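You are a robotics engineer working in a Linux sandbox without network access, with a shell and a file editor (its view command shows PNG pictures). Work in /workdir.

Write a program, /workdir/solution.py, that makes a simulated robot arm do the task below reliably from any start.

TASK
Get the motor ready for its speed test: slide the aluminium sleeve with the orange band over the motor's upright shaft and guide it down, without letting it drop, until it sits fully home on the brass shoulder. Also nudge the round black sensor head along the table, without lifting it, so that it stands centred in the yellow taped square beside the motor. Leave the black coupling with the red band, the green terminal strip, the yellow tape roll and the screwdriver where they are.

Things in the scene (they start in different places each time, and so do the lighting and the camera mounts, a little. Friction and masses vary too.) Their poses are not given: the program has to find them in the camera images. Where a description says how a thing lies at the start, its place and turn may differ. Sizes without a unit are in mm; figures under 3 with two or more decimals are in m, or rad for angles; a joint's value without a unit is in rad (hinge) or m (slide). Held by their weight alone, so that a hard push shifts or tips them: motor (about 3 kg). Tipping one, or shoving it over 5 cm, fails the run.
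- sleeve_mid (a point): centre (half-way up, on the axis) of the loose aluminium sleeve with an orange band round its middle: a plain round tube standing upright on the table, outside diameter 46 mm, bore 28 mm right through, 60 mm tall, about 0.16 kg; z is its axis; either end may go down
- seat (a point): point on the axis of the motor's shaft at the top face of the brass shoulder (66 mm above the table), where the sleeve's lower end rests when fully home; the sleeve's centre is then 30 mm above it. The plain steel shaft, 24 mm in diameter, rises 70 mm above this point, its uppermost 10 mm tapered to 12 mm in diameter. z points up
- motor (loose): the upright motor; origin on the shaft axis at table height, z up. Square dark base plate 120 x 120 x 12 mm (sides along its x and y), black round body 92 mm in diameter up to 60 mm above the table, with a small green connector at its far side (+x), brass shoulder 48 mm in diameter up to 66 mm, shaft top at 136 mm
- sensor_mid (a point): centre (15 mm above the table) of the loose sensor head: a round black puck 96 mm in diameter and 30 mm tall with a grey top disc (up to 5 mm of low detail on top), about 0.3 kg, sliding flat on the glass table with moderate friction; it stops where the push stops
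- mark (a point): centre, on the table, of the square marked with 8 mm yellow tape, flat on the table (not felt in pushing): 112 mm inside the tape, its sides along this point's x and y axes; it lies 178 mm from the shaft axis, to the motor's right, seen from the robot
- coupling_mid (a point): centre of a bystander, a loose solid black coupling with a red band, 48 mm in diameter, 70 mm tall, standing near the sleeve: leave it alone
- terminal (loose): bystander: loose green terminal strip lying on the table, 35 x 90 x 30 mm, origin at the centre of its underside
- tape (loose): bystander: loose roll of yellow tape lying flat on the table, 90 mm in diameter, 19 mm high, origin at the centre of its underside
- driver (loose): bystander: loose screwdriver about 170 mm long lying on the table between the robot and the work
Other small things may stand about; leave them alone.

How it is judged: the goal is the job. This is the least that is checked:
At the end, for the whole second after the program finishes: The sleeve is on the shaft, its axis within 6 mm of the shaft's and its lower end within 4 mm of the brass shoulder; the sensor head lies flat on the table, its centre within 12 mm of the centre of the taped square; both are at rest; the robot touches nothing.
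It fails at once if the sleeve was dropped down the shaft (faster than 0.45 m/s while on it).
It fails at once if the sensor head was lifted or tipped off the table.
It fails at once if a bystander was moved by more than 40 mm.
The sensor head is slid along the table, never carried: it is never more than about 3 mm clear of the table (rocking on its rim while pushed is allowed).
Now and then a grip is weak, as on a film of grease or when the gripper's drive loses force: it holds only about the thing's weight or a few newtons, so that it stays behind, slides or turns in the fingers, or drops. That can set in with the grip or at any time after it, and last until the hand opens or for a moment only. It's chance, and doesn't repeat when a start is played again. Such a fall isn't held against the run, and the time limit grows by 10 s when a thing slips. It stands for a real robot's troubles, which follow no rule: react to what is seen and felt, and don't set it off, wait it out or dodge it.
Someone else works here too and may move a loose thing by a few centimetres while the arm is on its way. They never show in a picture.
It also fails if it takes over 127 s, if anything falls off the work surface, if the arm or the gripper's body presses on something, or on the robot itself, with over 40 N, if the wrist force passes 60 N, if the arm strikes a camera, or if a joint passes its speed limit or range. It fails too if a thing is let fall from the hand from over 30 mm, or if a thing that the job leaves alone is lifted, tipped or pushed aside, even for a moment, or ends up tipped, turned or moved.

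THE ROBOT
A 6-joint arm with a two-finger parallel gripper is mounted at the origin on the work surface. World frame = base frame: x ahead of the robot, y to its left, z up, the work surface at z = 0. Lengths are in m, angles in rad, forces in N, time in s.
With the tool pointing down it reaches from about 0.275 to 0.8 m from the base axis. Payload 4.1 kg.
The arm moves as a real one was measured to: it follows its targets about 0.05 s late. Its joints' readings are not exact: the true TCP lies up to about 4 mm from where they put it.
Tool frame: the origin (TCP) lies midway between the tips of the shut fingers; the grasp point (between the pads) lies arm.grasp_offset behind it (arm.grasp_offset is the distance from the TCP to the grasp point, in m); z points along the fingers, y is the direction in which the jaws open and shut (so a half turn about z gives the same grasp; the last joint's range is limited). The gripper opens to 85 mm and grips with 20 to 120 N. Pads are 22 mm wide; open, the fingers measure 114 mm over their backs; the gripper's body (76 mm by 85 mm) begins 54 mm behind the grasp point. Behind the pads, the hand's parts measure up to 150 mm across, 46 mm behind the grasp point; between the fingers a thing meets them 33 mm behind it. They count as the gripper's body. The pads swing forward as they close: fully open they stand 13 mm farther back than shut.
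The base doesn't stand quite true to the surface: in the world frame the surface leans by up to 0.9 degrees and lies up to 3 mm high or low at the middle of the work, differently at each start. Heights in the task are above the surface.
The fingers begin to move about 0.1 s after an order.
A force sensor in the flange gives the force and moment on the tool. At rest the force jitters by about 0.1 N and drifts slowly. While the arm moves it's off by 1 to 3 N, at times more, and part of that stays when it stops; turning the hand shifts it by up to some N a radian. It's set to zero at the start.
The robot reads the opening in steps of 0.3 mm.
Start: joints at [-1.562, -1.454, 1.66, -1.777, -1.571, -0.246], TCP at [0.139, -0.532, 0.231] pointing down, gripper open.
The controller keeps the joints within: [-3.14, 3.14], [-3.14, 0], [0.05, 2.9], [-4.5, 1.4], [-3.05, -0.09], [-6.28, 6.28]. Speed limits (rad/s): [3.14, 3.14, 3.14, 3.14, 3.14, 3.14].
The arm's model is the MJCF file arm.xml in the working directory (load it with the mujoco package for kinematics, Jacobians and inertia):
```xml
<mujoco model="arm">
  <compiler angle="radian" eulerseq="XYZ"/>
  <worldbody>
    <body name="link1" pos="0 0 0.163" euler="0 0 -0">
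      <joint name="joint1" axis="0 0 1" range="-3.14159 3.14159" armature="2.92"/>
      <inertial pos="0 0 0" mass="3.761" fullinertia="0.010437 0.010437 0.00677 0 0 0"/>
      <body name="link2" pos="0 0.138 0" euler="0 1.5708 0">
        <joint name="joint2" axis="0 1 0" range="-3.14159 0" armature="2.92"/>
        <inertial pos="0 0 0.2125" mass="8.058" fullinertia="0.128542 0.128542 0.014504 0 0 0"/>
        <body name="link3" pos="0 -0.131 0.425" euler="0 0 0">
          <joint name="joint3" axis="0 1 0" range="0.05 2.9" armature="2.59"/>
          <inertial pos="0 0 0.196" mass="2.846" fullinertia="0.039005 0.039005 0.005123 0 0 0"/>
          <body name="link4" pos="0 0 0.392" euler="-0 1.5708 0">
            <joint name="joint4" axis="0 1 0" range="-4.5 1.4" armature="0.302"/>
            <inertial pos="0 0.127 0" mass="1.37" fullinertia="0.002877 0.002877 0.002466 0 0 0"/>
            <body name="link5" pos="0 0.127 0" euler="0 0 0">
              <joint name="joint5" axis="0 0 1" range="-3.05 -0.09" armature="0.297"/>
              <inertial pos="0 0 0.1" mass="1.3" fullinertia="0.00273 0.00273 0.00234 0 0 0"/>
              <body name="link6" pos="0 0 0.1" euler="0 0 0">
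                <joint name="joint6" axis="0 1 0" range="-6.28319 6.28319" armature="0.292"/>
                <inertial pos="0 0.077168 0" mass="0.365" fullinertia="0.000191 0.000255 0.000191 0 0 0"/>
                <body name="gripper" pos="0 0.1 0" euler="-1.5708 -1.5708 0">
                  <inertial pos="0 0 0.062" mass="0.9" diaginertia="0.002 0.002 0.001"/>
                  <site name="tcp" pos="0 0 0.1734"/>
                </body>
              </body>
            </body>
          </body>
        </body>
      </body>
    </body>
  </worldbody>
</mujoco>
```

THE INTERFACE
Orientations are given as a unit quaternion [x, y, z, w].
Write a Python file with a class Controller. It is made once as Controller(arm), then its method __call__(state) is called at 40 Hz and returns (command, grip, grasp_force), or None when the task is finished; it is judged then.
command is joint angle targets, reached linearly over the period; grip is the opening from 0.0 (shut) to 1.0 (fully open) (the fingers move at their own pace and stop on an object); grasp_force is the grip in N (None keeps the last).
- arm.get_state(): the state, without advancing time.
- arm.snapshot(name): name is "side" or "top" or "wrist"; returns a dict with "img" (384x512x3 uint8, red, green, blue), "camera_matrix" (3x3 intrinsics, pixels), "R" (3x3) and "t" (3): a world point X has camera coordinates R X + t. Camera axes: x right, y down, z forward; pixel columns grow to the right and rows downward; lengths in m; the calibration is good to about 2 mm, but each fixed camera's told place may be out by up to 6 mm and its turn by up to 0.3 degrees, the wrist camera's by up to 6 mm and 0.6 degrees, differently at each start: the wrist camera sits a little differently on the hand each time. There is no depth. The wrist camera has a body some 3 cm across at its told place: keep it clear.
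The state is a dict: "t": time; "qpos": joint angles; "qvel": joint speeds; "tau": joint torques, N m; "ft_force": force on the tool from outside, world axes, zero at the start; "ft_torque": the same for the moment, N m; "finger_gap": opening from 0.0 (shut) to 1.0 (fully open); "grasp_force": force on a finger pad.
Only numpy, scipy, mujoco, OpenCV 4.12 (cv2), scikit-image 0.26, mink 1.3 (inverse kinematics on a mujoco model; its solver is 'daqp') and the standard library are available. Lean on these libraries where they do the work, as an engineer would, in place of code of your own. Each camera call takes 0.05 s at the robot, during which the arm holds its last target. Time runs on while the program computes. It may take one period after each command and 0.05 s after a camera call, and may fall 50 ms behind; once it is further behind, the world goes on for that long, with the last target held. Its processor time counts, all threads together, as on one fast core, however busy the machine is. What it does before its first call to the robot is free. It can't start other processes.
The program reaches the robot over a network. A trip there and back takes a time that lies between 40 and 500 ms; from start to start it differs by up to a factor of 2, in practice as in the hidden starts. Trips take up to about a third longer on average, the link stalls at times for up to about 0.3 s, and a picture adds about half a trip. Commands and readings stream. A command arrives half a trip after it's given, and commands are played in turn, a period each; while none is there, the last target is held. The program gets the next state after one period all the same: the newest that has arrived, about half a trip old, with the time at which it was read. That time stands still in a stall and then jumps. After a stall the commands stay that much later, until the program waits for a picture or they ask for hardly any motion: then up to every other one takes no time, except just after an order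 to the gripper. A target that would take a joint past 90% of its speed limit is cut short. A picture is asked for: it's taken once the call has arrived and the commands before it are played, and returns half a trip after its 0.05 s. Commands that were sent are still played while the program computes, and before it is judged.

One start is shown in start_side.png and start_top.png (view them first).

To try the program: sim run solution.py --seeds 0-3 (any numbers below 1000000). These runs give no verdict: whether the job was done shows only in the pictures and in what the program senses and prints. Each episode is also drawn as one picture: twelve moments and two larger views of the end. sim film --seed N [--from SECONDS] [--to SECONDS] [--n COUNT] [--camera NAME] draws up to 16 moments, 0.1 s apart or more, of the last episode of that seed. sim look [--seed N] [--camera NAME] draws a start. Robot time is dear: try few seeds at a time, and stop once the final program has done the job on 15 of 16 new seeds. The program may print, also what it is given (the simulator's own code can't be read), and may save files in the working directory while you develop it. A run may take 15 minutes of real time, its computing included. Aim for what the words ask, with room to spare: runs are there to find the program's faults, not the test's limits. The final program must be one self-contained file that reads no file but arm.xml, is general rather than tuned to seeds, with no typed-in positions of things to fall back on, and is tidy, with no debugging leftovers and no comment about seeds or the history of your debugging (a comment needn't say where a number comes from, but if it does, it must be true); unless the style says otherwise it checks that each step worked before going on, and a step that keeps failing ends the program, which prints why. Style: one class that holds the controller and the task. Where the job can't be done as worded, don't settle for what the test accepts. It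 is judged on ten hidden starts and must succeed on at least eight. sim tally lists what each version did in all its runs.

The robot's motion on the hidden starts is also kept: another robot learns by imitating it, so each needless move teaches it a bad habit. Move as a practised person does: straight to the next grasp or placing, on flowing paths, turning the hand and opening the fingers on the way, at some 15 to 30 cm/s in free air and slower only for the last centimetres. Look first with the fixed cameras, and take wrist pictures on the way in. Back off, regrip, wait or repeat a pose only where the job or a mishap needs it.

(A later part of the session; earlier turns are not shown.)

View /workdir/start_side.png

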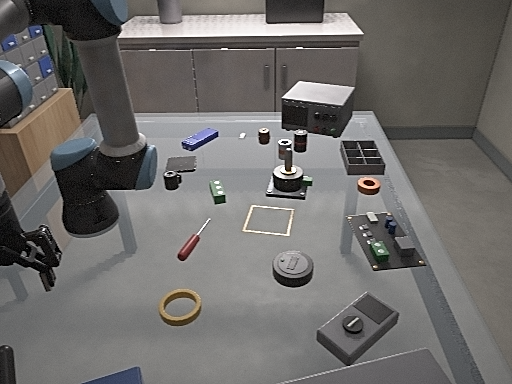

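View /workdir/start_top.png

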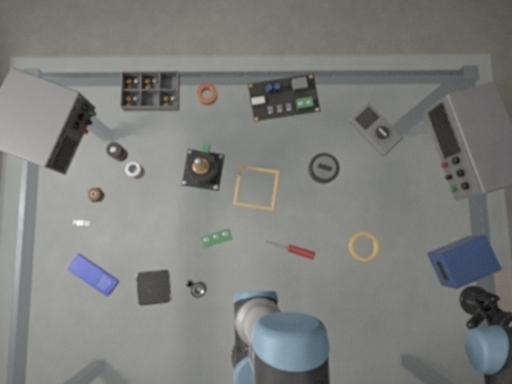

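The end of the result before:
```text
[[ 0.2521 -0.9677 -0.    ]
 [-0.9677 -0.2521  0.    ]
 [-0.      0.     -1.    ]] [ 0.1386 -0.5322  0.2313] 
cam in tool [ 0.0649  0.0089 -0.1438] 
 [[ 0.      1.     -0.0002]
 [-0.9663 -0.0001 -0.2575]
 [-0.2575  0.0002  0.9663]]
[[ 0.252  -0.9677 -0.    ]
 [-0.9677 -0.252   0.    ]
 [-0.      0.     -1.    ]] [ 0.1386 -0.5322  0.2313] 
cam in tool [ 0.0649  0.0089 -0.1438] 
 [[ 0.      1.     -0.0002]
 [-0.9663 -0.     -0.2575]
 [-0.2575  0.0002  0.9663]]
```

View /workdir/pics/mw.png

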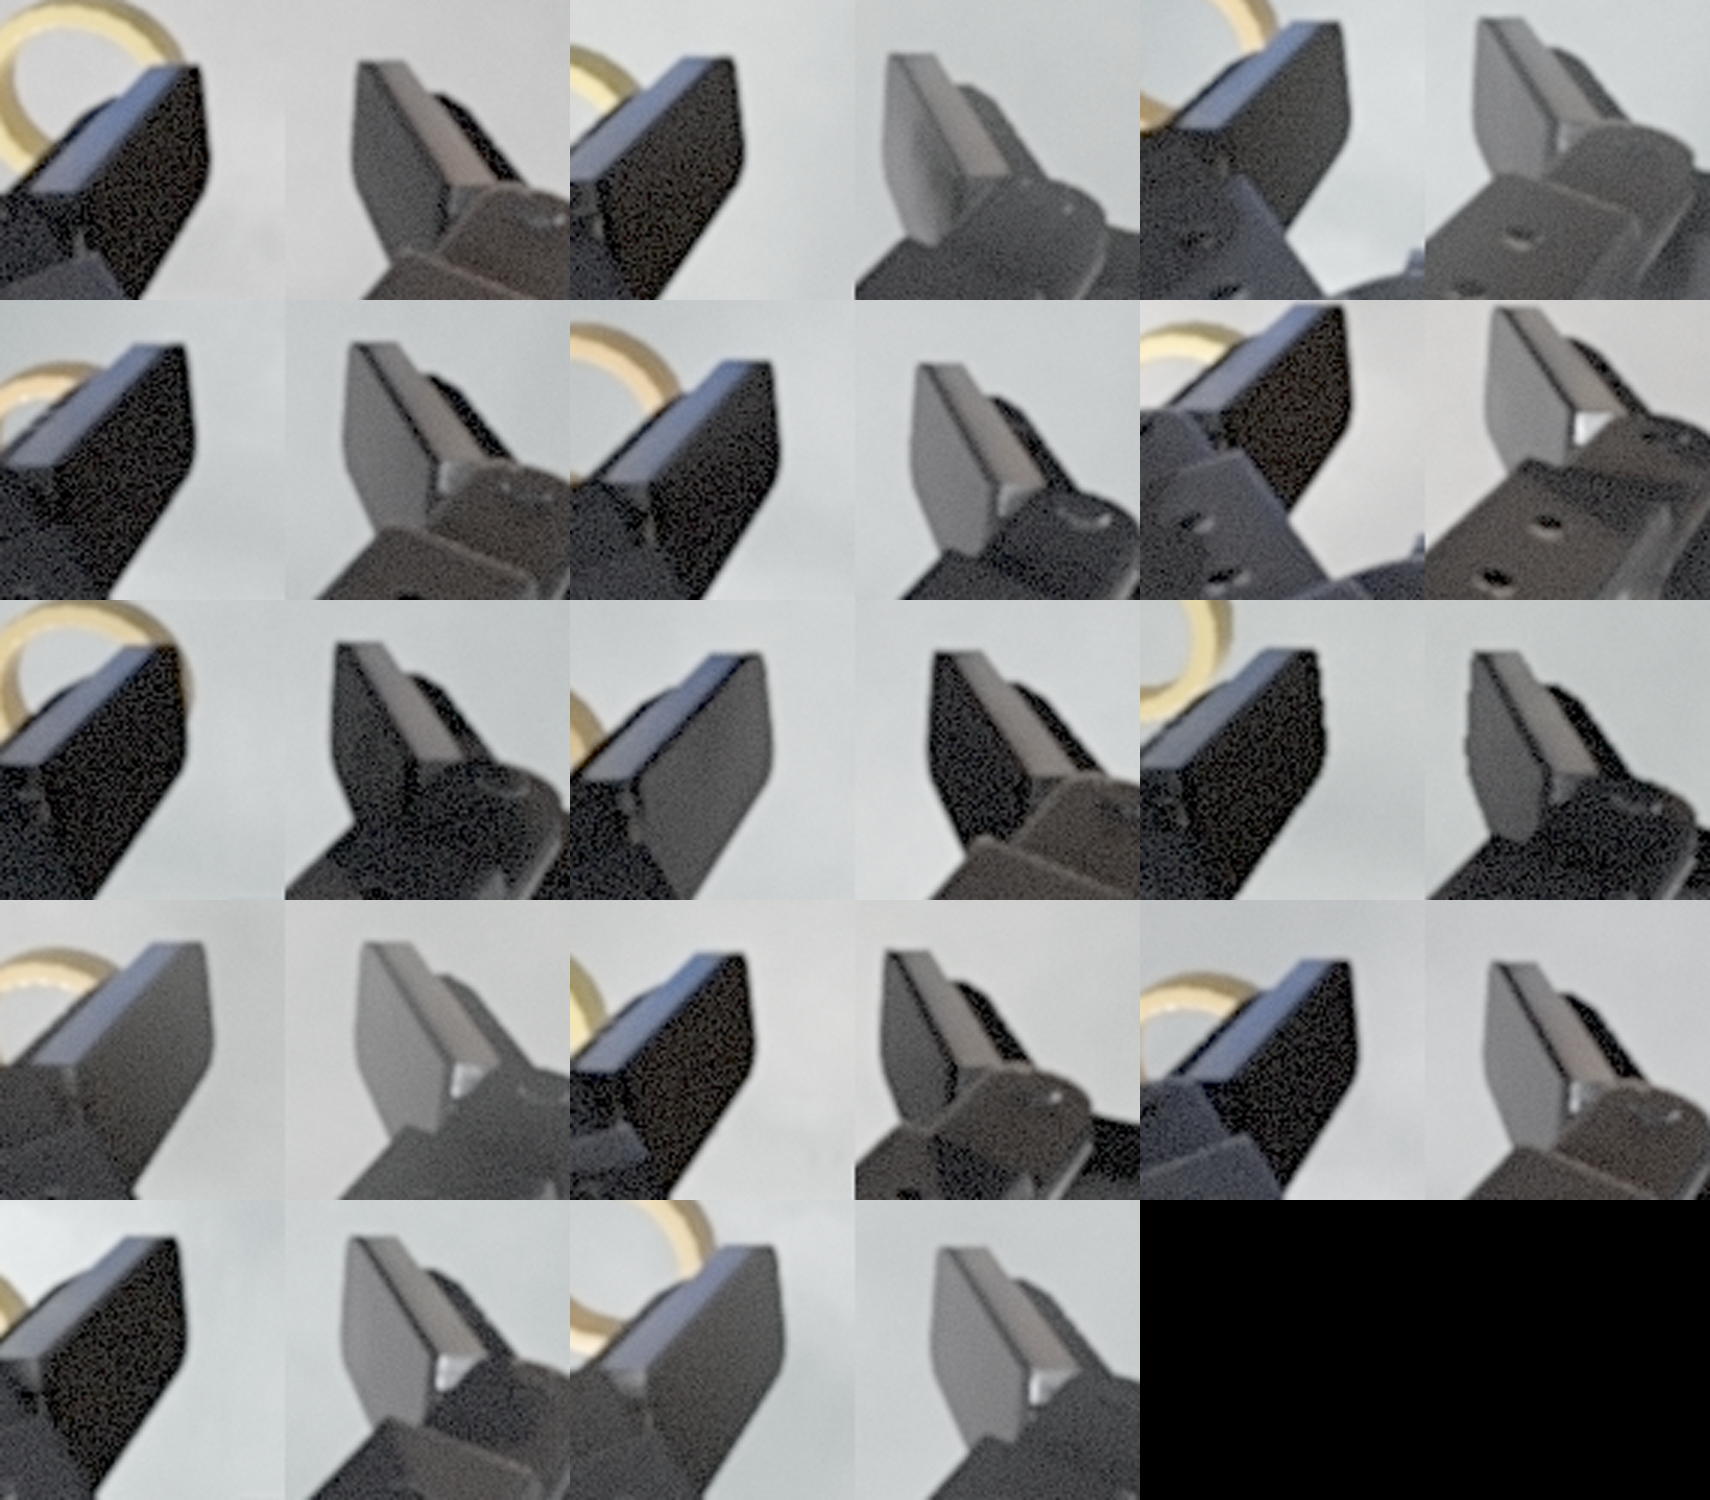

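```bash
cd /workdir; cat > dev/v1.py <<'E'
import pickle,glob,cv2,numpy as np,mujoco,time
from scipy.optimize import least_squares
from scipy.spatial.transform import Rotation as Rot
np.set_printoptions(precision=2,suppress=True,linewidth=150)
m=mujoco.MjModel.from_xml_path('arm.xml');D=mujoco.MjData(m)
def project(s,P):
    c=(P@s['R'].T+s['t'])@s['camera_matrix'].T
    return c[...,:2]/c[...,2:]
def sample(im,px):
    px=px.astype(np.float32)
    return cv2.remap(im,px[...,0],px[...,1],cv2.INTER_LINEAR,borderMode=cv2.BORDER_REPLICATE)
def seg(a,b,n):
    a=np.array(a,float);b=np.array(b,float);P=np.linspace(a,b,n);return P,np.tile((b-a)/np.linalg.norm(b-a),(n,1))
def pads(z=-.013,y=.0425,w=.011,th=.0075):
    L=[]
    for s in(1,-1):
        L+=[seg((w,s*(y+.0015),z),(w,s*(y+th-.0015),z),8),seg((w-.003,s*y,z),(-w+.003,s*y,z),12),seg((-w,s*y,z-.003),(-w,s*y,z-.011),8),seg((w,s*(y+th),z-.001),(w,s*(y+th),z-.006),5)]
    return np.vstack([l[0] for l in L]),np.vstack([l[1] for l in L])
W=[];X=[]
for i,f in enumerate(sorted(glob.glob('data/g*.pkl'))):
    d=pickle.load(open(f,'rb'));w=d['wrist']
    D.qpos[:]=d['st']['qpos'];mujoco.mj_kinematics(m,D);R=D.site_xmat[0].reshape(3,3);p=D.site_xpos[0]
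    s=dict(w,R=w['R']@R,t=w['R']@p+w['t'])
    g=cv2.GaussianBlur(w['img'].astype(np.float32).mean(2),(0,0),.7)
    P,T=pads()
    def px(x,P=P): 
        return project(dict(s,R=Rot.from_rotvec(x[3:]).as_matrix()@s['R'],t=Rot.from_rotvec(x[3:]).as_matrix()@s['t']+x[:3]),P)
    def nrm(x):
        t=px(x,P+T*1e-4)-px(x);t/=np.linalg.norm(t,axis=1)[:,None];n=t[:,::-1]*[1,-1];n[33:]*=-1
        k=np.ones(33);k[:8]=-1;k[28:]=-1
        return n*np.tile(k,2)[:,None]
    x=np.zeros(6);n=nrm(x);best=None
    G=np.mgrid[-8:8.1:.75,-8:8.1:.75,-6:6.1:3].reshape(3,-1).T*1e-3
    c=(P@s['R'].T+s['t'])[None]+G[:,None];c=c@s['camera_matrix'].T;u=c[...,:2]/c[...,2:]
    sc=np.clip(sample(g,u+1.5*n)-sample(g,u-1.5*n),-40,40).mean(1)
    if i==0: print(sc.max(),sc.min())
    x[:3]=G[np.argmax(np.abs(sc))];sg=np.sign(sc[np.argmax(np.abs(sc))])
    for win in(4,2.5,2):
        n=nrm(x);u=px(x);o=np.arange(-win,win+.01,.1)
        q=u[:,None]+o[None,:,None]*n[:,None]
        e=sg*(sample(g,q+.7*n[:,None])-sample(g,q-.7*n[:,None]))
        tg=u+o[e.argmax(1)][:,None]*n
        r=least_squares(lambda x:np.r_[((px(x)-tg)*n).sum(1),x[:3]/.003*.5,x[3:]/.005*.5],x,loss='soft_l1',f_scale=.5,x_scale=1e-3);x=r.x
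    print(i,x[:3]*1e3,np.degrees(x[3:]),np.std(r.fun[:-6]).round(2),[round(float(r.fun[a:b].mean()),1) for a,b in((0,8),(8,20),(20,28),(28,33),(33,41),(41,53),(53,61),(61,66))]);X.append(x)
    im=cv2.resize((255*(w['img'][...,::-1]/255.)**.6).astype(np.uint8),None,fx=3,fy=3)
    for a in px(x):cv2.circle(im,tuple(np.round(a*3+1).astype(int)),1,(0,0,255),-1)
    W.append(np.hstack([im[675:975,210:495],im[675:975,900:1185]]))
print(np.mean(X,0)*1e3,np.std(X,0)*1e3)
cv2.imwrite('pics/mw.png',np.vstack([np.hstack(W[i:i+3]) for i in range(0,6,3)]))
E
python dev/v1.py
```

View /workdir/pics/mw.png

```text
7.391498 -37.243896
0 [ 1.1   3.9  -3.69] [-0.77 -0.01 -0.31] 0.86 [-0.1, 0.1, -2.0, -0.5, -0.3, 0.1, -1.9, -0.2]
1 [-4.51  3.55 -3.02] [-0.48 -0.09 -0.16] 0.85 [-0.0, 0.1, -1.8, -0.7, -0.5, 0.3, -2.0, 0.1]
2 [-0.65 -0.62  1.2 ] [-0.2  -0.01 -0.25] 0.87 [-0.1, 0.1, -2.0, -0.6, -0.4, 0.2, -1.9, -0.0]
3 [-0.43  1.42 -5.47] [-0.46 -0.04 -0.12] 0.9 [-0.1, 0.1, -2.1, -0.4, -0.4, 0.3, -1.9, 0.1]
4 [ 0.23  5.11 -0.81] [-0.48  0.07  0.34] 0.89 [-0.1, 0.1, -1.9, -0.6, -0.2, 0.2, -2.1, -0.1]
5 [ 0.89 -3.1  -1.76] [-0.22  0.04  0.26] 0.86 [-0.1, 0.1, -2.0, -0.5, -0.3, 0.1, -2.0, -0.1]
6 [-2.07  1.13 -4.05] [-0.68 -0.05 -0.14] 1.01 [-0.1, 0.0, -2.0, -1.0, -0.5, 0.6, -2.0, 0.1]
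7 [ 1.18  2.22 -6.97] [-0.57  0.02 -0.1 ] 0.91 [-0.1, 0.0, -2.0, -0.6, -0.5, 0.3, -2.0, 0.1]
8 [-2.48  2.86 -3.65] [-0.41  0.02  0.36] 0.89 [-0.1, 0.0, -1.8, -0.8, -0.5, 0.3, -2.0, 0.1]
9 [ 1.58  1.68 -4.12] [-0.37  0.09  0.03] 0.89 [-0.2, 0.1, -1.9, -0.4, -0.5, 0.3, -2.0, 0.2]
10 [-4.21  4.    0.58] [-0.34 -0.07 -0.11] 0.88 [-0.0, 0.1, -2.0, -0.8, -0.4, 0.2, -2.0, -0.0]
11 [0.96 5.56 0.36] [-0.31  0.1   0.28] 0.89 [-0.1, 0.1, -2.0, -0.5, -0.3, 0.2, -2.0, 0.0]
12 [-0.95  0.26 -6.97] [-0.44 -0.03  0.08] 0.89 [-0.1, 0.1, -2.0, -0.3, -0.3, 0.2, -2.0, -0.0]
13 [ 2.28  2.25 -5.1 ] [-0.35  0.09  0.24] 0.9 [-0.2, 0.2, -2.0, -0.2, -0.3, 0.2, -1.9, 0.0]
[-0.51  2.16 -3.1  -7.59  0.16  0.49] [2.04 2.24 2.58 2.68 1.04 3.86]
```

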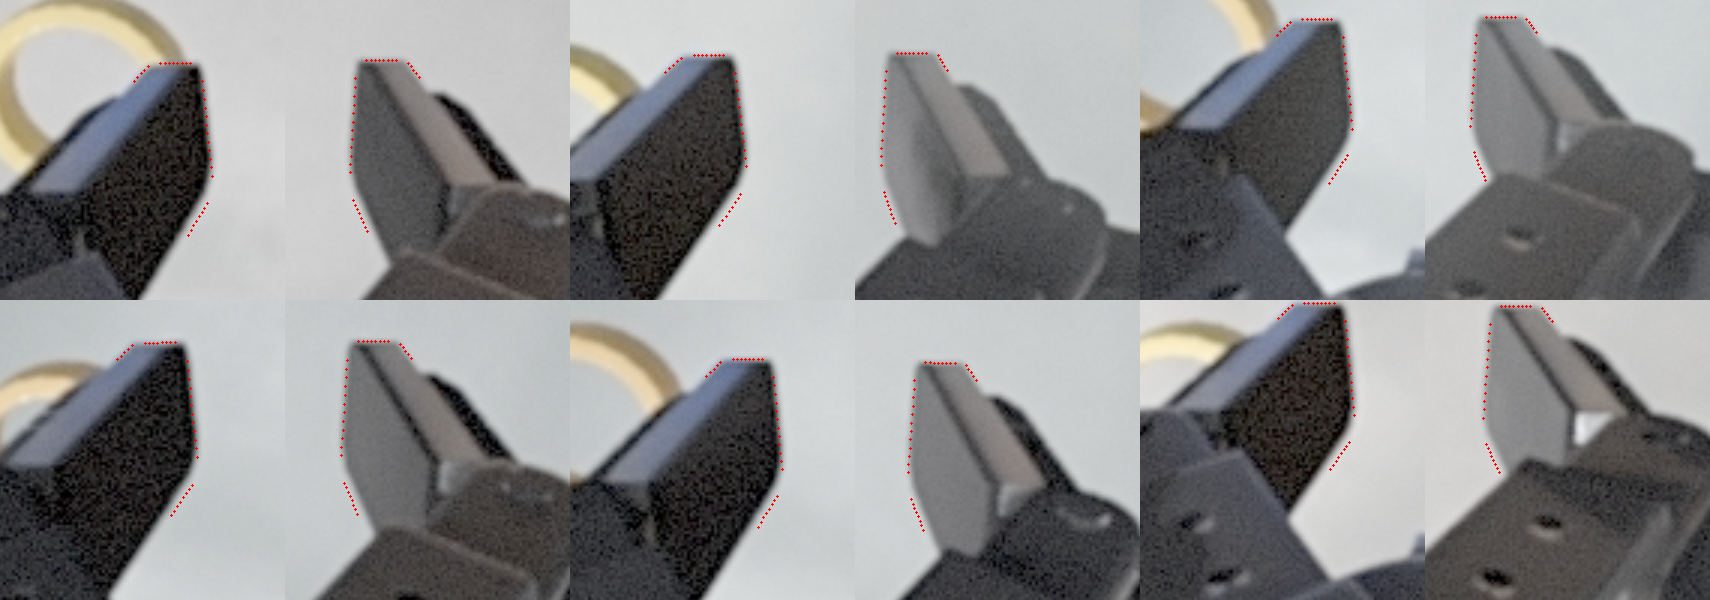

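```bash
cd /workdir; cat > dev/v2.py <<'E'
exec(open('dev/v1.py').read().split('W=[];X=[]')[0])
def pads(g):
    y,wf,wb,th,tl=g;z=-.013;L=[]
    for s in(1,-1):
        L+=[seg((wf,s*(y+.0015),z),(wf,s*(y+th-.0015),z),8),seg((wf-.003,s*y,z),(-wb+.003,s*y,z),12),seg((-wb,s*(y+tl*.003),z-.003),(-wb,s*(y+tl*.011),z-.011),8),seg((wf,s*(y+th),z-.001),(wf,s*(y+th),z-.006),5)]
    return np.vstack([l[0] for l in L]),np.vstack([l[1] for l in L])
ds=[]
for f in sorted(glob.glob('data/g*.pkl')):
    d=pickle.load(open(f,'rb'));w=d['wrist']
    D.qpos[:]=d['st']['qpos'];mujoco.mj_kinematics(m,D);R=D.site_xmat[0].reshape(3,3);p=D.site_xpos[0]
    ds.append((dict(w,R=w['R']@R,t=w['R']@p+w['t']),cv2.GaussianBlur(w['img'].astype(np.float32).mean(2),(0,0),.7)))
def px(s,x,P):
    Q=Rot.from_rotvec(x[3:]).as_matrix();return project(dict(s,R=Q@s['R'],t=Q@s['t']+x[:3]),P)
geo=np.array([.0435,.011,.009,.007,0]);X=np.zeros((14,6))
for it in range(4):
    P,T=pads(geo);obs=[]
    for i,(s,g) in enumerate(ds):
        x=X[i];t=px(s,x,P+T*1e-4)-px(s,x,P);t/=np.linalg.norm(t,axis=1)[:,None];n=t[:,::-1]*[1,-1];n[33:]*=-1
        k=np.ones(33);k[:8]=-1;k[28:]=-1;n=-n*np.tile(k,2)[:,None]
        if it==0:
            G=np.mgrid[-8:8.1:.75,-8:8.1:.75,-6:6.1:3].reshape(3,-1).T*1e-3
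            c=(P@s['R'].T+s['t'])[None]+G[:,None];c=c@s['camera_matrix'].T;u=c[...,:2]/c[...,2:]
            x[:3]=G[np.clip(sample(g,u+1.5*n)-sample(g,u-1.5*n),-40,40).mean(1).argmax()]
        u=px(s,x,P);o=np.arange(-3,3.01,.1);q=u[:,None]+o[None,:,None]*n[:,None]
        e=(sample(g,q+.7*n[:,None])-sample(g,q-.7*n[:,None]));obs.append((u+o[e.argmax(1)][:,None]*n,n))
    def res(v):
        P,_=pads(v[:5]);Y=v[5:].reshape(14,6)
        return np.concatenate([np.r_[((px(s,x,P)-tg)*n).sum(1),x[:3]/.003*.3,x[3:]/.005*.3] for (s,_),x,(tg,n) in zip(ds,Y,obs)])
    r=least_squares(res,np.r_[geo,X.ravel()],loss='soft_l1',f_scale=.7,x_scale=1e-3);geo=r.x[:5];X=r.x[5:].reshape(14,6)
    print(geo*1e3,r.fun.std())
print(X*1e3)
print(r.fun.reshape(14,-1).mean(0))
E
python dev/v2.py; python - <<'E'
import pickle,glob,cv2,numpy as np
# straightness of far table edge in the top view
for f in sorted(glob.glob('/workdir/data/g*.pkl'))[:4]:
    g=cv2.GaussianBlur(pickle.load(open(f,'rb'))['top']['img'].astype(np.float32).mean(2),(0,0),1.5,sigmaY=1)
    xs=np.arange(40,470,4);e=np.gradient(g,axis=0)[30:75,xs];k=e.argmax(0).clip(1,43);j=np.arange(len(xs))
    y=k+.5*(e[k-1,j]-e[k+1,j])/(e[k-1,j]-2*e[k,j]+e[k+1,j]);c=np.polyfit(xs-251,y,2);print(c[0]*220**2,np.std(np.polyval(c,xs-251)-y))
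E
```

```text
[43.68  6.95 13.05  7.74 -1.76] 0.3121781380222075
[43.66  6.91 13.07  7.77 -2.02] 0.2946322298329407
[43.65  6.93 13.01  7.78 -5.13] 0.30261536313736404
[43.65  6.92 13.03  7.76 -3.63] 0.30324654285689107
[[ 1.56  2.29 -0.9  -2.52 -4.59 -5.83]
 [-4.87  1.32 -0.05 -1.92 -1.91 -3.92]
 [-0.49 -3.15  4.28  2.03 -3.22 -5.06]
 [-0.05 -0.56 -2.59  0.71 -4.72 -2.44]
 [ 0.21  2.99  2.18 -1.29 -0.16  5.96]
 [ 0.99 -5.44  1.25  3.29 -1.53  4.24]
 [-2.35 -1.47 -0.72 -7.64 -0.55 -2.05]
 [ 1.22 -0.02 -4.17 -3.13 -1.31 -2.23]
 [-2.53  0.93 -0.7   1.26 -1.48  5.69]
 [ 1.54 -0.24 -1.25  2.44  0.48  0.07]
 [-4.16  1.53  3.69 -1.13 -4.1  -2.66]
 [ 1.24  2.91  3.49 -2.07 -1.29  5.07]
 [-0.35 -1.76 -4.12  1.07 -5.96  1.37]
 [ 2.6   0.32 -2.24  2.8  -1.43  4.14]]
[-0.14  0.03  0.12  0.03 -0.09 -0.09 -0.09 -0.12 -0.04  0.04  0.11  0.01  0.    0.04  0.04  0.01  0.05  0.07  0.03  0.18  0.24  0.11  0.    0.08
  0.08  0.09  0.13  0.1   0.36  0.31  0.29  0.35  0.41  0.15  0.07  0.16  0.27  0.17  0.02  0.01  0.02 -0.16 -0.27 -0.22 -0.27 -0.09 -0.14 -0.13
 -0.09 -0.1  -0.05  0.1   0.25  0.25 -0.03 -0.09 -0.08 -0.13 -0.16 -0.15 -0.14 -0.29 -0.45 -0.44 -0.43 -0.62 -0.04 -0.   -0.01 -0.03 -0.14  0.01]
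-0.030901455652670173 0.08389794956636717
-1.458970448535475 0.5755056711874025
2.00968905894368 2.078584159701923
-0.5021046802548353 6.656763232993231
```

```bash
cd /workdir; cat > dev/v3.py <<'E'
exec(open('dev/v1.py').read().split('W=[];X=[]')[0])
CELL=.002;X0,Y0=.15,-.6;NX,NY=350,600
def plan(s,im,z):
    H=s['camera_matrix']@np.c_[s['R'][:,1]*CELL,s['R'][:,0]*CELL,s['R']@[X0,Y0,z]+s['t']]
    return cv2.warpPerspective(im,H,(NY,NX),flags=cv2.INTER_LINEAR|cv2.WARP_INVERSE_MAP,borderMode=cv2.BORDER_REPLICATE)
def ring(p,r,n=12):
    a=np.arange(n)*2*np.pi/n
    return np.stack([cv2.warpAffine(p,np.float32([[1,0,-r/CELL*np.sin(t)],[0,1,-r/CELL*np.cos(t)]]),p.shape[::-1],borderMode=cv2.BORDER_REPLICATE) for t in a])
def chans(s):
    im=s['img'];sm=cv2.resize(im,None,fx=.25,fy=.25,interpolation=cv2.INTER_AREA)
    bg=cv2.resize(cv2.medianBlur(sm,21),im.shape[1::-1]).astype(np.float32)+1
    r=cv2.GaussianBlur(im.astype(np.float32),(0,0),.6)/bg
    return r.mean(2),(r[...,0]+r[...,1])/2-r[...,2],r[...,0]-r[...,1]
def peaks(sc,k=2):
    sc=sc.copy();o=[]
    for _ in range(k):
        i,j=np.unravel_index(sc.argmax(),sc.shape);o.append((round(X0+i*CELL,3),round(Y0+j*CELL,3),round(float(sc[i,j]),2)));cv2.circle(sc,(int(j),int(i)),15,-9,-1)
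    return o
for i,f in enumerate(sorted(glob.glob('data/g*.pkl'))):
    d=pickle.load(open(f,'rb'));s=d['top'];t0=time.process_time()
    L,Y,Rd=chans(s)
    p=plan(s,L,.03);rim=ring(p,.043)
    puck=np.minimum(ring(p,.058)-rim,2*(ring(p,.030)-rim));puck=(puck.mean(0)+puck.min(0))/2
    p=plan(s,L,.06);mot=np.minimum(1-ring(p,.038).max(0),2*np.median(ring(plan(s,Y,.066),.018),0))
    rg=ring(p,.0185);tint=plan(s,np.abs(Y)+np.abs(Rd),.06)
    hole=np.clip((rg-cv2.GaussianBlur(p,(0,0),2)).min(0),-.2,.2)-np.clip(.9-rg.mean(0),0,1)-np.clip(ring(tint,.0185).mean(0)-.08,0,1)
    L2,Y2,R2=chans(d['side']);org=np.clip(np.minimum(Y2,R2),0,.2)
    band=cv2.blur(plan(d['side'],org,.022),(7,11))
    print(i,'puck',peaks(puck),'mot',peaks(mot),'\n   hole',peaks(hole),'both',peaks(hole+band),round(time.process_time()-t0,2))
E
python dev/v3.py
```

```text
0 puck [(np.float64(0.534), np.float64(-0.202), 0.47), (np.float64(0.5), np.float64(0.334), 0.03)] mot [(np.float64(0.548), np.float64(0.152), 0.46), (np.float64(0.838), np.float64(0.32), 0.13)] 
   hole [(np.float64(0.22), np.float64(0.196), 0.2), (np.float64(0.508), np.float64(0.392), 0.2)] both [(np.float64(0.508), np.float64(0.396), 0.37), (np.float64(0.22), np.float64(0.198), 0.21)] 0.19
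1 puck [(np.float64(0.532), np.float64(-0.144), 0.42), (np.float64(0.204), np.float64(0.248), 0.05)] mot [(np.float64(0.58), np.float64(0.194), 0.42), (np.float64(0.818), np.float64(0.328), 0.13)] 
   hole [(np.float64(0.166), np.float64(-0.048), 0.2), (np.float64(0.194), np.float64(0.178), 0.2)] both [(np.float64(0.35), np.float64(0.388), 0.35), (np.float64(0.338), np.float64(0.36), 0.31)] 0.18
2 puck [(np.float64(0.646), np.float64(-0.238), 0.42), (np.float64(0.726), np.float64(-0.222), 0.03)] mot [(np.float64(0.606), np.float64(0.084), 0.43), (np.float64(0.758), np.float64(-0.16), 0.14)] 
   hole [(np.float64(0.208), np.float64(0.194), 0.2), (np.float64(0.382), np.float64(0.382), 0.2)] both [(np.float64(0.382), np.float64(0.384), 0.3), (np.float64(0.208), np.float64(0.194), 0.21)] 0.17
3 puck [(np.float64(0.52), np.float64(-0.152), 0.44), (np.float64(0.446), np.float64(0.446), 0.03)] mot [(np.float64(0.57), np.float64(0.072), 0.46), (np.float64(0.766), np.float64(-0.16), 0.18)] 
   hole [(np.float64(0.214), np.float64(0.188), 0.2), (np.float64(0.622), np.float64(0.324), 0.2)] both [(np.float64(0.63), np.float64(0.318), 0.35), (np.float64(0.22), np.float64(0.19), 0.21)] 0.17
4 puck [(np.float64(0.646), np.float64(-0.176), 0.47), (np.float64(0.442), np.float64(0.46), 0.04)] mot [(np.float64(0.596), np.float64(0.11), 0.48), (np.float64(0.844), np.float64(0.322), 0.2)] 
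   hole [(np.float64(0.488), np.float64(0.266), 0.2), (np.float64(0.222), np.float64(0.194), 0.19)] both [(np.float64(0.488), np.float64(0.266), 0.36), (np.float64(0.222), np.float64(0.194), 0.2)] 0.17
5 puck [(np.float64(0.458), np.float64(-0.326), 0.41), (np.float64(0.802), np.float64(0.45), 0.05)] mot [(np.float64(0.538), np.float64(0.138), 0.44), (np.float64(0.83), np.float64(0.32), 0.17)] 
   hole [(np.float64(0.212), np.float64(0.194), 0.2), (np.float64(0.624), np.float64(0.246), 0.2)] both [(np.float64(0.624), np.float64(0.252), 0.36), (np.float64(0.212), np.float64(0.194), 0.21)] 0.17
6 puck [(np.float64(0.554), np.float64(-0.276), 0.47), (np.float64(0.69), np.float64(-0.354), 0.03)] mot [(np.float64(0.526), np.float64(0.072), 0.45), (np.float64(0.762), np.float64(-0.162), 0.15)] 
   hole [(np.float64(0.212), np.float64(0.19), 0.2), (np.float64(0.476), np.float64(0.374), 0.2)] both [(np.float64(0.478), np.float64(0.382), 0.29), (np.float64(0.212), np.float64(0.194), 0.2)] 0.17
7 puck [(np.float64(0.544), np.float64(-0.138), 0.4), (np.float64(0.49), np.float64(0.432), 0.03)] mot [(np.float64(0.562), np.float64(0.144), 0.35), (np.float64(0.764), np.float64(-0.156), 0.12)] 
   hole [(np.float64(0.21), np.float64(0.19), 0.2), (np.float64(0.51), np.float64(0.352), 0.2)] both [(np.float64(0.516), np.float64(0.354), 0.4), (np.float64(0.212), np.float64(0.194), 0.21)] 0.16
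8 puck [(np.float64(0.486), np.float64(-0.292), 0.48), (np.float64(0.476), np.float64(0.466), 0.03)] mot [(np.float64(0.492), np.float64(0.112), 0.43), (np.float64(0.762), np.float64(-0.152), 0.12)] 
   hole [(np.float64(0.214), np.float64(0.192), 0.2), (np.float64(0.594), np.float64(0.328), 0.2)] both [(np.float64(0.596), np.float64(0.326), 0.28), (np.float64(0.216), np.float64(0.19), 0.2)] 0.17
9 puck [(np.float64(0.502), np.float64(-0.226), 0.41), (np.float64(0.18), np.float64(0.19), 0.04)] mot [(np.float64(0.528), np.float64(0.242), 0.43), (np.float64(0.782), np.float64(0.268), 0.11)] 
   hole [(np.float64(0.22), np.float64(0.196), 0.2), (np.float64(0.532), np.float64(0.39), 0.2)] both [(np.float64(0.536), np.float64(0.388), 0.27), (np.float64(0.222), np.float64(0.194), 0.2)] 0.17
10 puck [(np.float64(0.476), np.float64(-0.196), 0.46), (np.float64(0.382), np.float64(0.384), 0.04)] mot [(np.float64(0.562), np.float64(0.036), 0.44), (np.float64(0.828), np.float64(0.318), 0.11)] 
   hole [(np.float64(0.394), np.float64(0.44), 0.2), (np.float64(0.218), np.float64(0.194), 0.18)] both [(np.float64(0.398), np.float64(0.45), 0.27), (np.float64(0.218), np.float64(0.194), 0.18)] 0.16
11 puck [(np.float64(0.466), np.float64(-0.282), 0.47), (np.float64(0.478), np.float64(0.042), 0.04)] mot [(np.float64(0.48), np.float64(0.054), 0.44), (np.float64(0.756), np.float64(-0.152), 0.11)] 
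   hole [(np.float64(0.21), np.float64(0.192), 0.2), (np.float64(0.534), np.float64(0.292), 0.2)] both [(np.float64(0.542), np.float64(0.288), 0.29), (np.float64(0.21), np.float64(0.192), 0.2)] 0.16
12 puck [(np.float64(0.426), np.float64(-0.206), 0.47), (np.float64(0.174), np.float64(0.188), 0.03)] mot [(np.float64(0.664), np.float64(0.112), 0.45), (np.float64(0.828), np.float64(0.324), 0.24)] 
   hole [(np.float64(0.212), np.float64(0.2), 0.2), (np.float64(0.492), np.float64(0.464), 0.2)] both [(np.float64(0.494), np.float64(0.46), 0.39), (np.float64(0.212), np.float64(0.2), 0.21)] 0.16
13 puck [(np.float64(0.44), np.float64(-0.294), 0.4), (np.float64(0.438), np.float64(0.478), 0.04)] mot [(np.float64(0.622), np.float64(0.08), 0.4), (np.float64(0.77), np.float64(-0.156), 0.12)] 
   hole [(np.float64(0.216), np.float64(0.196), 0.2), (np.float64(0.468), np.float64(0.456), 0.2)] both [(np.float64(0.468), np.float64(0.46), 0.39), (np.float64(0.216), np.float64(0.196), 0.21)] 0.16
```

```bash
cd /workdir; cat > dev/calib.py <<'E'
import numpy as np, pickle, mujoco, mink
from scipy.spatial.transform import Rotation as Rot
class Controller:
    def __init__(s, arm):
        s.arm=arm; s.m=mujoco.MjModel.from_xml_path('arm.xml'); s.c=mink.Configuration(s.m)
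        s.task=mink.FrameTask('tcp','site',1.,1.); s.g=None; s.grip=1.; s.f=20; s.log=[]; s.shots=[]; s.D=mujoco.MjData(s.m)
    def __call__(s, st):
        s.st=st
        if s.g is None:
            s.c.update(st['qpos']); s.pose=np.r_[s.fk(st['qpos']),st['qpos'][0]-st['qpos'][5],0]; s.g=s.run()
        try: next(s.g)
        except StopIteration:
            pickle.dump((s.log,s.shots),open('data/calib.pkl','wb')); return None
        R=Rot.from_euler('ZYX',[s.pose[3],s.pose[4],np.pi]).as_matrix()
        s.task.set_target(mink.SE3.from_rotation_and_translation(mink.SO3.from_matrix(R),s.pose[:3]))
        for _ in range(2): s.c.integrate_inplace(mink.solve_ik(s.c,[s.task],1.,'daqp',damping=1e-6),1.)
        s.log.append(np.r_[st['t'],s.pose,s.grip,s.fk(st['qpos']),st['ft_force'],st['finger_gap'],st['grasp_force']])
        return s.c.q.copy(),s.grip,s.f
    def fk(s,q):
        s.D.qpos[:]=q;mujoco.mj_kinematics(s.m,s.D);return s.D.site_xpos[0].copy()
    def go(s,*p,v=.2):
        a=s.pose.copy();p=np.r_[p,0][:5];d=np.linalg.norm((p-a)*[1,1,1,.15,.15]);n=int(max(.5,1.5*d/v)*40)
        for u in np.arange(1,n+1)/n:
            s.pose=a+(p-a)*(3*u*u-2*u**3); yield
    def wait(s,t):
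        for _ in range(int(t*40)): yield
    def shot(s,tag,n='wrist'):
        yield from s.wait(.1)
        s.shots.append((tag,s.arm.snapshot(n),s.pose.copy(),s.arm.get_state()))
    def run(s):
        yield from s.shot('start')
        yield from s.go(.534,-.26,.075,1.9);yield from s.shot('puck')
        mx,my=.497,-.02
        yield from s.go(mx,my-.04,.1,1.57);yield from s.shot('cal')
        for y in (0.5,-.6,-1.57):
            yield from s.go(mx-.04*np.cos(y),my-.04*np.sin(y),.1,y);yield from s.shot('cal')
        yield from s.go(mx,my,.22,-1.57);yield from s.shot('cal')
        yield from s.go(mx,my,.22,1.57);yield from s.shot('cal')
        yield from s.go(mx+.08,my,.2,1.57);yield from s.shot('cal')
        s.grip=.6
        yield from s.go(mx,my-.03,.04,1.57);yield from s.shot('gap.6')
        s.grip=0
        yield from s.go(mx,my-.03,.012,1.57);yield from s.wait(.7);yield from s.shot('gap0')
        f0=s.st['ft_force'][2]
        while s.st['ft_force'][2]-f0<3 and s.pose[2]>-.012:
            s.pose[2]-=.002/40;yield
        yield from s.wait(.6)
        s.grip=.85
        yield from s.go(mx,my-.03,.2,1.57)
        yield from s.go(.508,.38,.2,1.57)
        yield from s.go(.508,.38,.11,1.57);yield from s.shot('sleeve')
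        yield from s.go(.548,.152,.22,1.57,v=.08) if 0 else s.go(.508,.38,.2,1.57)
        yield from s.go(.548,.13,.19,1.57);yield from s.shot('motor')
E
sim run dev/calib.py --seeds 0; python - <<'E'
import pickle,cv2,numpy as np
np.set_printoptions(precision=4,suppress=True,linewidth=170)
log,sh=pickle.load(open('/workdir/data/calib.pkl','rb'));log=np.array(log)
I=[x[1]['img'][...,::-1] for x in sh]
cv2.imwrite('/workdir/pics/m.png',np.vstack([np.hstack(I[i:i+3]) for i in range(1,13,3)]))
k=np.where(log[:,3]<.004)[0];print(log[k[-70]:k[-1]+8:3][:,[0,3,9,10,11,12]])
k=np.where(log[:,6]==0)[0][0];print(log[k:k+50:2][:,[0,6,13,14]].T)
E
```

View /workdir/pics/m.png

```text
seed 0: ran (40.36 s)
  peaks (forces smoothed over 0.04 s; joint_speed as a share of its limit): {'wrist_N': 22.32, 'joint_speed': 0.44}
seed 0 drawn, picture: /workdir/pics/film_15_0.png
1 run
Traceback (most recent call last):
  File "<stdin>", line 6, in <module>
IndexError: index -70 is out of bounds for axis 0 with size 54
```

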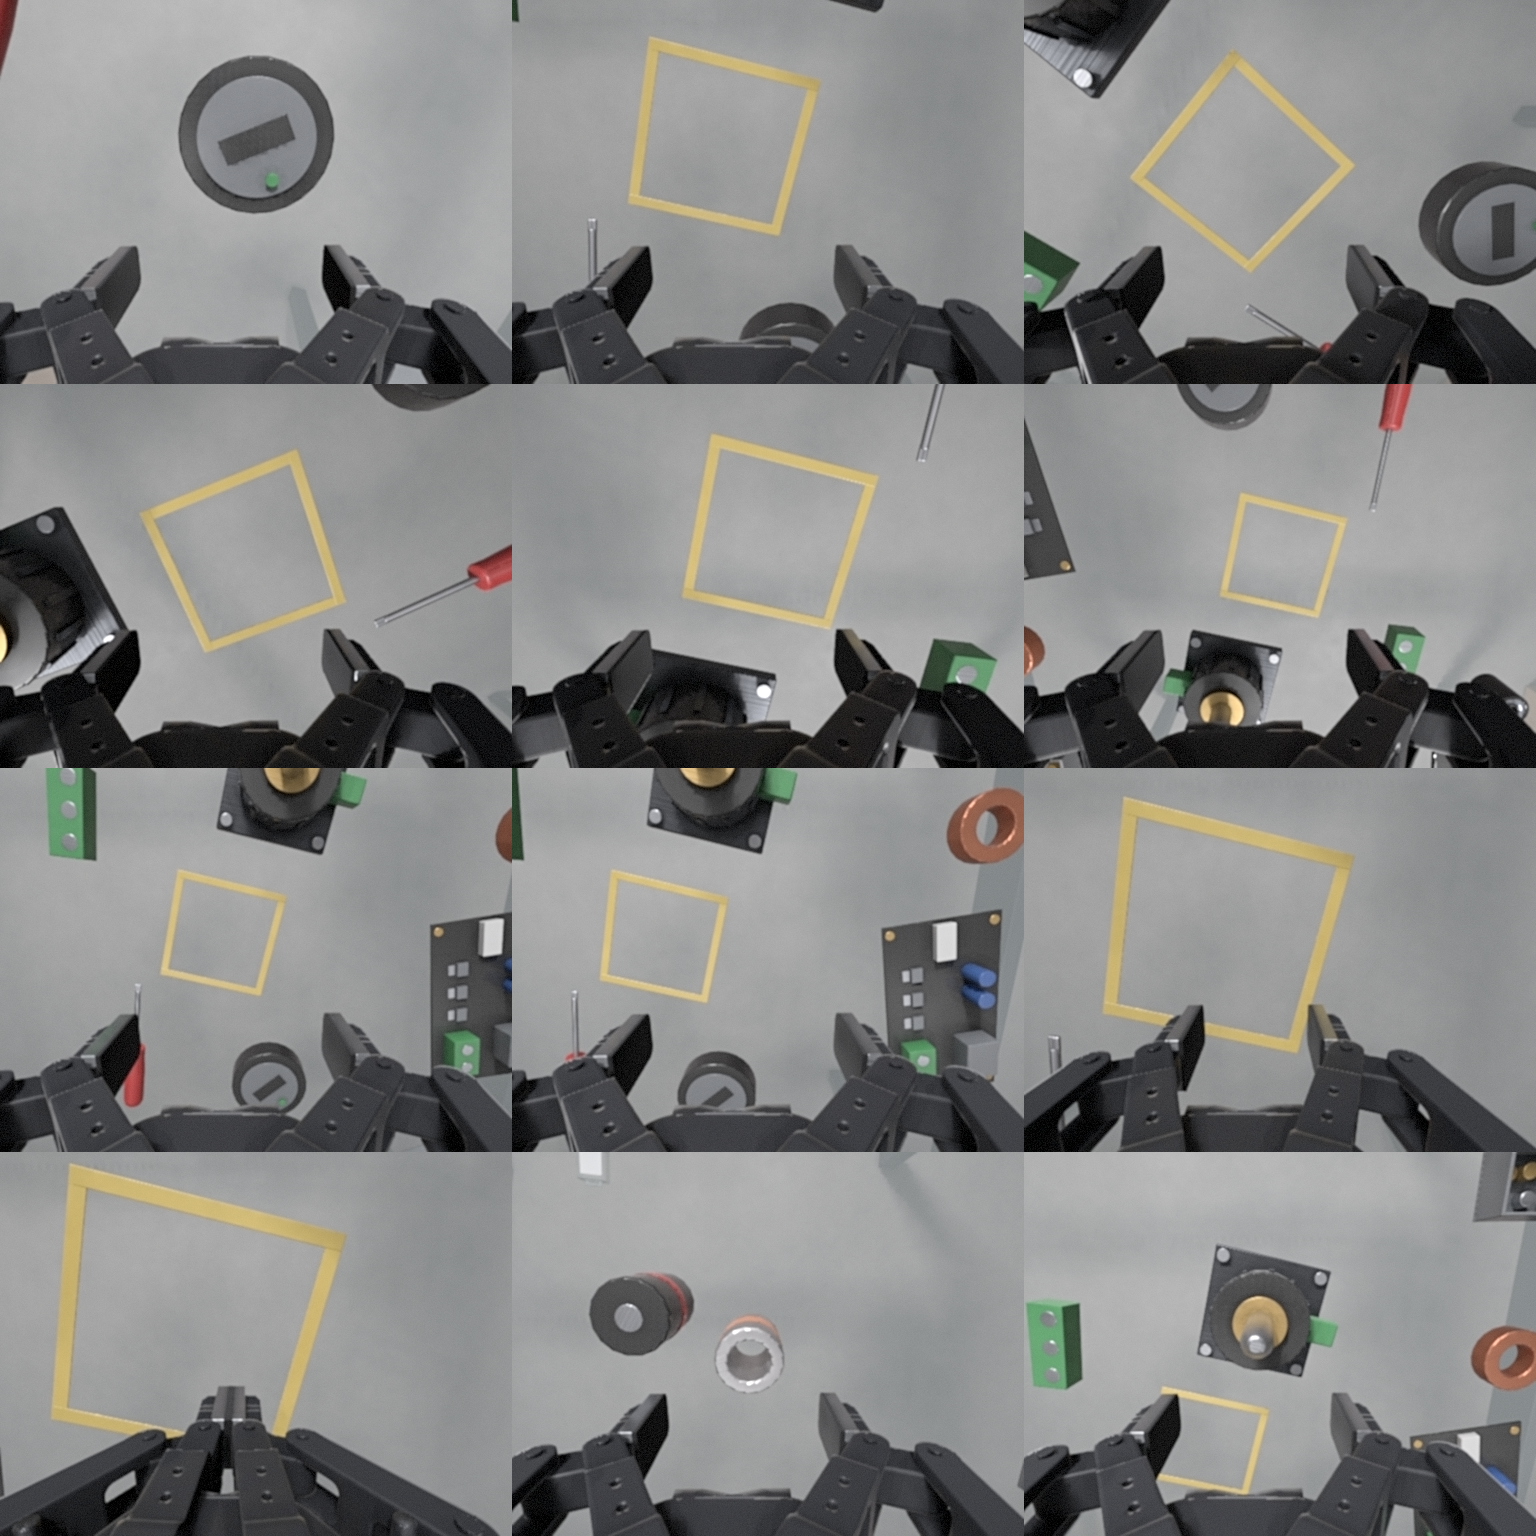

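```bash
cd /workdir; cat > dev/v4.py <<'E'
exec(open('dev/v1.py').read().split('W=[];X=[]')[0])
np.set_printoptions(precision=4,suppress=True,linewidth=170)
log,sh=pickle.load(open('/workdir/data/calib.pkl','rb'));log=np.array(log)
k=np.where(log[:,3]<.006)[0];print(log[k[0]:k[-1]+8:4][:,[0,3,9,10,11,12]])
k=np.where(log[:,6]==0)[0][0];print(log[k:k+50:3][:,[0,6,13,14]].T)
def sq(x,h,n=14):
    c,s=np.cos(x[3]),np.sin(x[3]);L=[]
    for k in range(4):
        Q=Rot.from_euler('z',x[3]+k*np.pi/2).as_matrix();P,T=seg((h,-.048,0),(h,.048,0),n);L.append((P@Q.T+x[:3],T@Q.T))
    return np.vstack([l[0] for l in L]),np.vstack([l[1] for l in L])
def mk(x):
    a,b=sq(x,.056),sq(x,.064);return np.vstack([a[0],b[0]]),np.vstack([a[1],-b[1]])
obs=[]
for tag,w,pose,st in sh:
    if tag not in('cal','gap.6','gap0'):continue
    D.qpos[:]=st['qpos'];mujoco.mj_kinematics(m,D);R=D.site_xmat[0].reshape(3,3).copy();p=D.site_xpos[0].copy()
    im=cv2.GaussianBlur(w['img'].astype(np.float32),(0,0),1);g=(im[...,0]+im[...,1])/2-im[...,2]
    best=(0,0)
    for a in np.arange(-.3,-.1,.02):
        P,T=sq(np.array([.497,-.02,0,a]),.06);G=np.mgrid[-20:21:2,-20:21:2,0:1].reshape(3,-1).T*1e-3
        sc=sample(g,project(w,P[None]+G[:,None])).mean(1)
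        if sc.max()>best[0]:best=(sc.max(),np.r_[G[sc.argmax()]+[.497,-.02,0],a])
    x=best[1]
    for win in(6,3,2):
        P,T=mk(x);u=project(w,P);t=project(w,P+T*1e-4)-u;t/=np.linalg.norm(t,axis=1)[:,None];n=t[:,::-1]*[-1,1]
        o=np.arange(-win,win+.01,.1);q=u[:,None]+o[None,:,None]*n[:,None]
        e=(sample(g,q+.7*n[:,None])-sample(g,q-.7*n[:,None]));tg=u+o[e.argmax(1)][:,None]*n;ok=e.max(1)>10
        r=least_squares(lambda x:((project(w,mk(x)[0])-tg)*n).sum(1)[ok],x,loss='soft_l1',f_scale=.5,x_scale=1e-3);x=r.x
    print(pose,(p-pose[:3])*1e3,x*1e3,r.fun.std(),ok.sum())
    obs.append((w,R,p,tg,n,ok))
for free in (0,1):
  def res(v):
    o=[];Q=Rot.from_rotvec(v[3:6]).as_matrix()
    P=mk(v[6:10])[0];P[:,2]+=(P[:,:2]-v[6:8])@v[10:12]
    for w,R,p,tg,n,ok in obs:
        c=(P@w['R'].T+w['t'])@Q.T+v[:3];u=c[:,:2]/c[:,2:]
        u=u*(1+free*(v[12]+v[13]*(u**2).sum(1)[:,None]));K=w['camera_matrix'];u=u*K[0,0]+K[:2,2]
        o.append(((u-tg)*n).sum(1)[ok])
    return np.concatenate(o)
  r=least_squares(res,np.r_[np.zeros(6),x,np.zeros(4)],loss='soft_l1',f_scale=.5,x_scale=1e-3);print(r.x*1e3,r.fun.std())
E
python dev/v4.py
```

```text
[[ 27.4333   0.006    0.0068  -2.8715  -9.1581   0.2409]
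 [ 27.5417   0.0058   0.0064  -2.917   -9.1234   0.1744]
 [ 27.6417   0.0056   0.0062  -3.2     -9.061    0.1372]
 [ 27.7333   0.0054   0.006   -3.1618  -8.9908   0.1302]
 [ 27.8417   0.0052   0.0058  -3.2936  -9.1268   0.1009]
 [ 27.9333   0.005    0.0057  -3.5269  -9.1763   0.3583]
 [ 28.0333   0.0048   0.0055  -3.2699  -8.9321   0.588 ]
 [ 28.125    0.0046   0.0053  -3.0146  -8.7775   0.0387]
 [ 28.2417   0.0044   0.005   -3.3429  -9.1167   0.0878]
 [ 28.3333   0.0042   0.0049  -3.0813  -8.9489   0.1135]
 [ 28.4167   0.004    0.0047  -3.4188  -8.8404   0.4757]
 [ 28.4167   0.0038   0.0047  -3.4188  -8.8404   0.4757]
 [ 28.4167   0.0036   0.0047  -3.4188  -8.8404   0.4757]
 [ 28.725    0.0034   0.0043  -3.0004  -9.0144   0.2318]
 [ 28.8333   0.0032   0.0043  -2.7959  -8.8847   0.0507]
 [ 28.9333   0.003    0.004   -2.9     -9.0634   0.1532]
 [ 29.0333   0.0028   0.0036  -3.0354  -9.1986   0.2596]
 [ 29.1333   0.0026   0.0033  -4.9452  -8.7827   4.378 ]
 [ 29.225    0.0026   0.0033  -8.1255  -8.1065  10.1628]
 [ 29.3417   0.0026   0.0033 -10.3861  -6.9941  15.5385]
 [ 29.4333   0.0026   0.0032 -12.8597  -6.5375  20.2508]
 [ 29.5417   0.0026   0.0032 -12.8047  -6.3874  19.6969]
 [ 29.6167   0.0026   0.0032 -12.8965  -6.5136  19.5414]
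 [ 29.7333   0.0028   0.0032 -12.6175  -6.5479  19.7218]
 [ 29.8417   0.0066   0.0032 -12.6412  -6.8626  19.5671]
 [ 29.9333   0.015    0.0032 -12.6233  -6.5095  19.6007]]
[[22.1333 22.6917 22.75   22.8417 22.9083 22.9833 23.0583 23.1417 23.2167 23.2917 23.3667 23.4167 23.5167 23.575  23.6667 23.7333 23.8   ]
 [ 0.      0.      0.      0.      0.      0.      0.      0.      0.      0.      0.      0.      0.      0.      0.      0.      0.    ]
 [ 0.5989  0.5989  0.5989  0.5989  0.5989  0.5989  0.4895  0.3413  0.2093  0.0773  0.      0.      0.      0.      0.      0.      0.    ]
 [ 0.      0.      0.      0.      0.      0.      0.      0.      0.      0.      0.      0.      0.      0.      0.      0.      0.    ]]
[ 0.497 -0.06   0.1    1.57   0.   ] [-0.0014  0.0025  0.0015] [ 474.7205  -19.5815    7.0667 -230.0943] 0.21381472116661834 112
[ 0.4619 -0.0392  0.1     0.5     0.    ] [ 0.0016 -0.0009  0.0033] [ 471.6097  -17.4075    7.1911 -229.9271] 0.22057735474228995 112
[ 0.464   0.0026  0.1    -0.6     0.    ] [ 0.0025 -0.0002  0.0024] [ 472.2118  -13.4273    7.2525 -228.6368] 0.22855071552885078 112
[ 0.497  0.02   0.1   -1.57   0.   ] [0.0014 0.001  0.0009] [ 475.4301  -11.8801    6.9713 -229.7303] 0.23063225567602133 112
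[ 0.497 -0.02   0.22  -1.57   0.   ] [ 0.0009 -0.0049  0.0019] [ 476.091   -12.3816    7.2118 -229.371 ] 0.18184951076432243 112
[ 0.497 -0.02   0.22   1.57   0.   ] [-0.0007  0.0021  0.0007] [ 474.7442  -20.1899    7.1707 -229.8985] 0.2173701267641299 112
[ 0.577 -0.02   0.2    1.57   0.   ] [ 0.0055  0.0026 -0.0275] [ 475.0542  -20.8897    8.0779 -230.4163] 0.1769557442975056 112
[ 0.497 -0.05   0.04   1.57   0.   ] [ 0.0019 -0.0014 -0.0026] [ 475.128   -19.2614    7.088  -231.5118] 0.2683606506022847 106
[ 0.497 -0.05   0.012  1.57   0.   ] [-0.0048  0.0012 -0.0039] [ 475.281   -19.0685    7.0772 -230.8429] 0.29915740641107363 95
[  -1.3854  -91.6123  359.7743   -3.988    -1.6731  -14.1374  475.1921  -15.6083  377.9535 -243.9607   -1.0885    7.5529    0.        0.    ] 0.29000530200498853
[  -1.5555  -97.2491  380.5449   -3.7013   -2.0188  -14.0547  475.1838  -15.6177  399.9902 -243.9205   -2.0143    7.8261   -1.984    -4.0212] 0.28598948103841815
```

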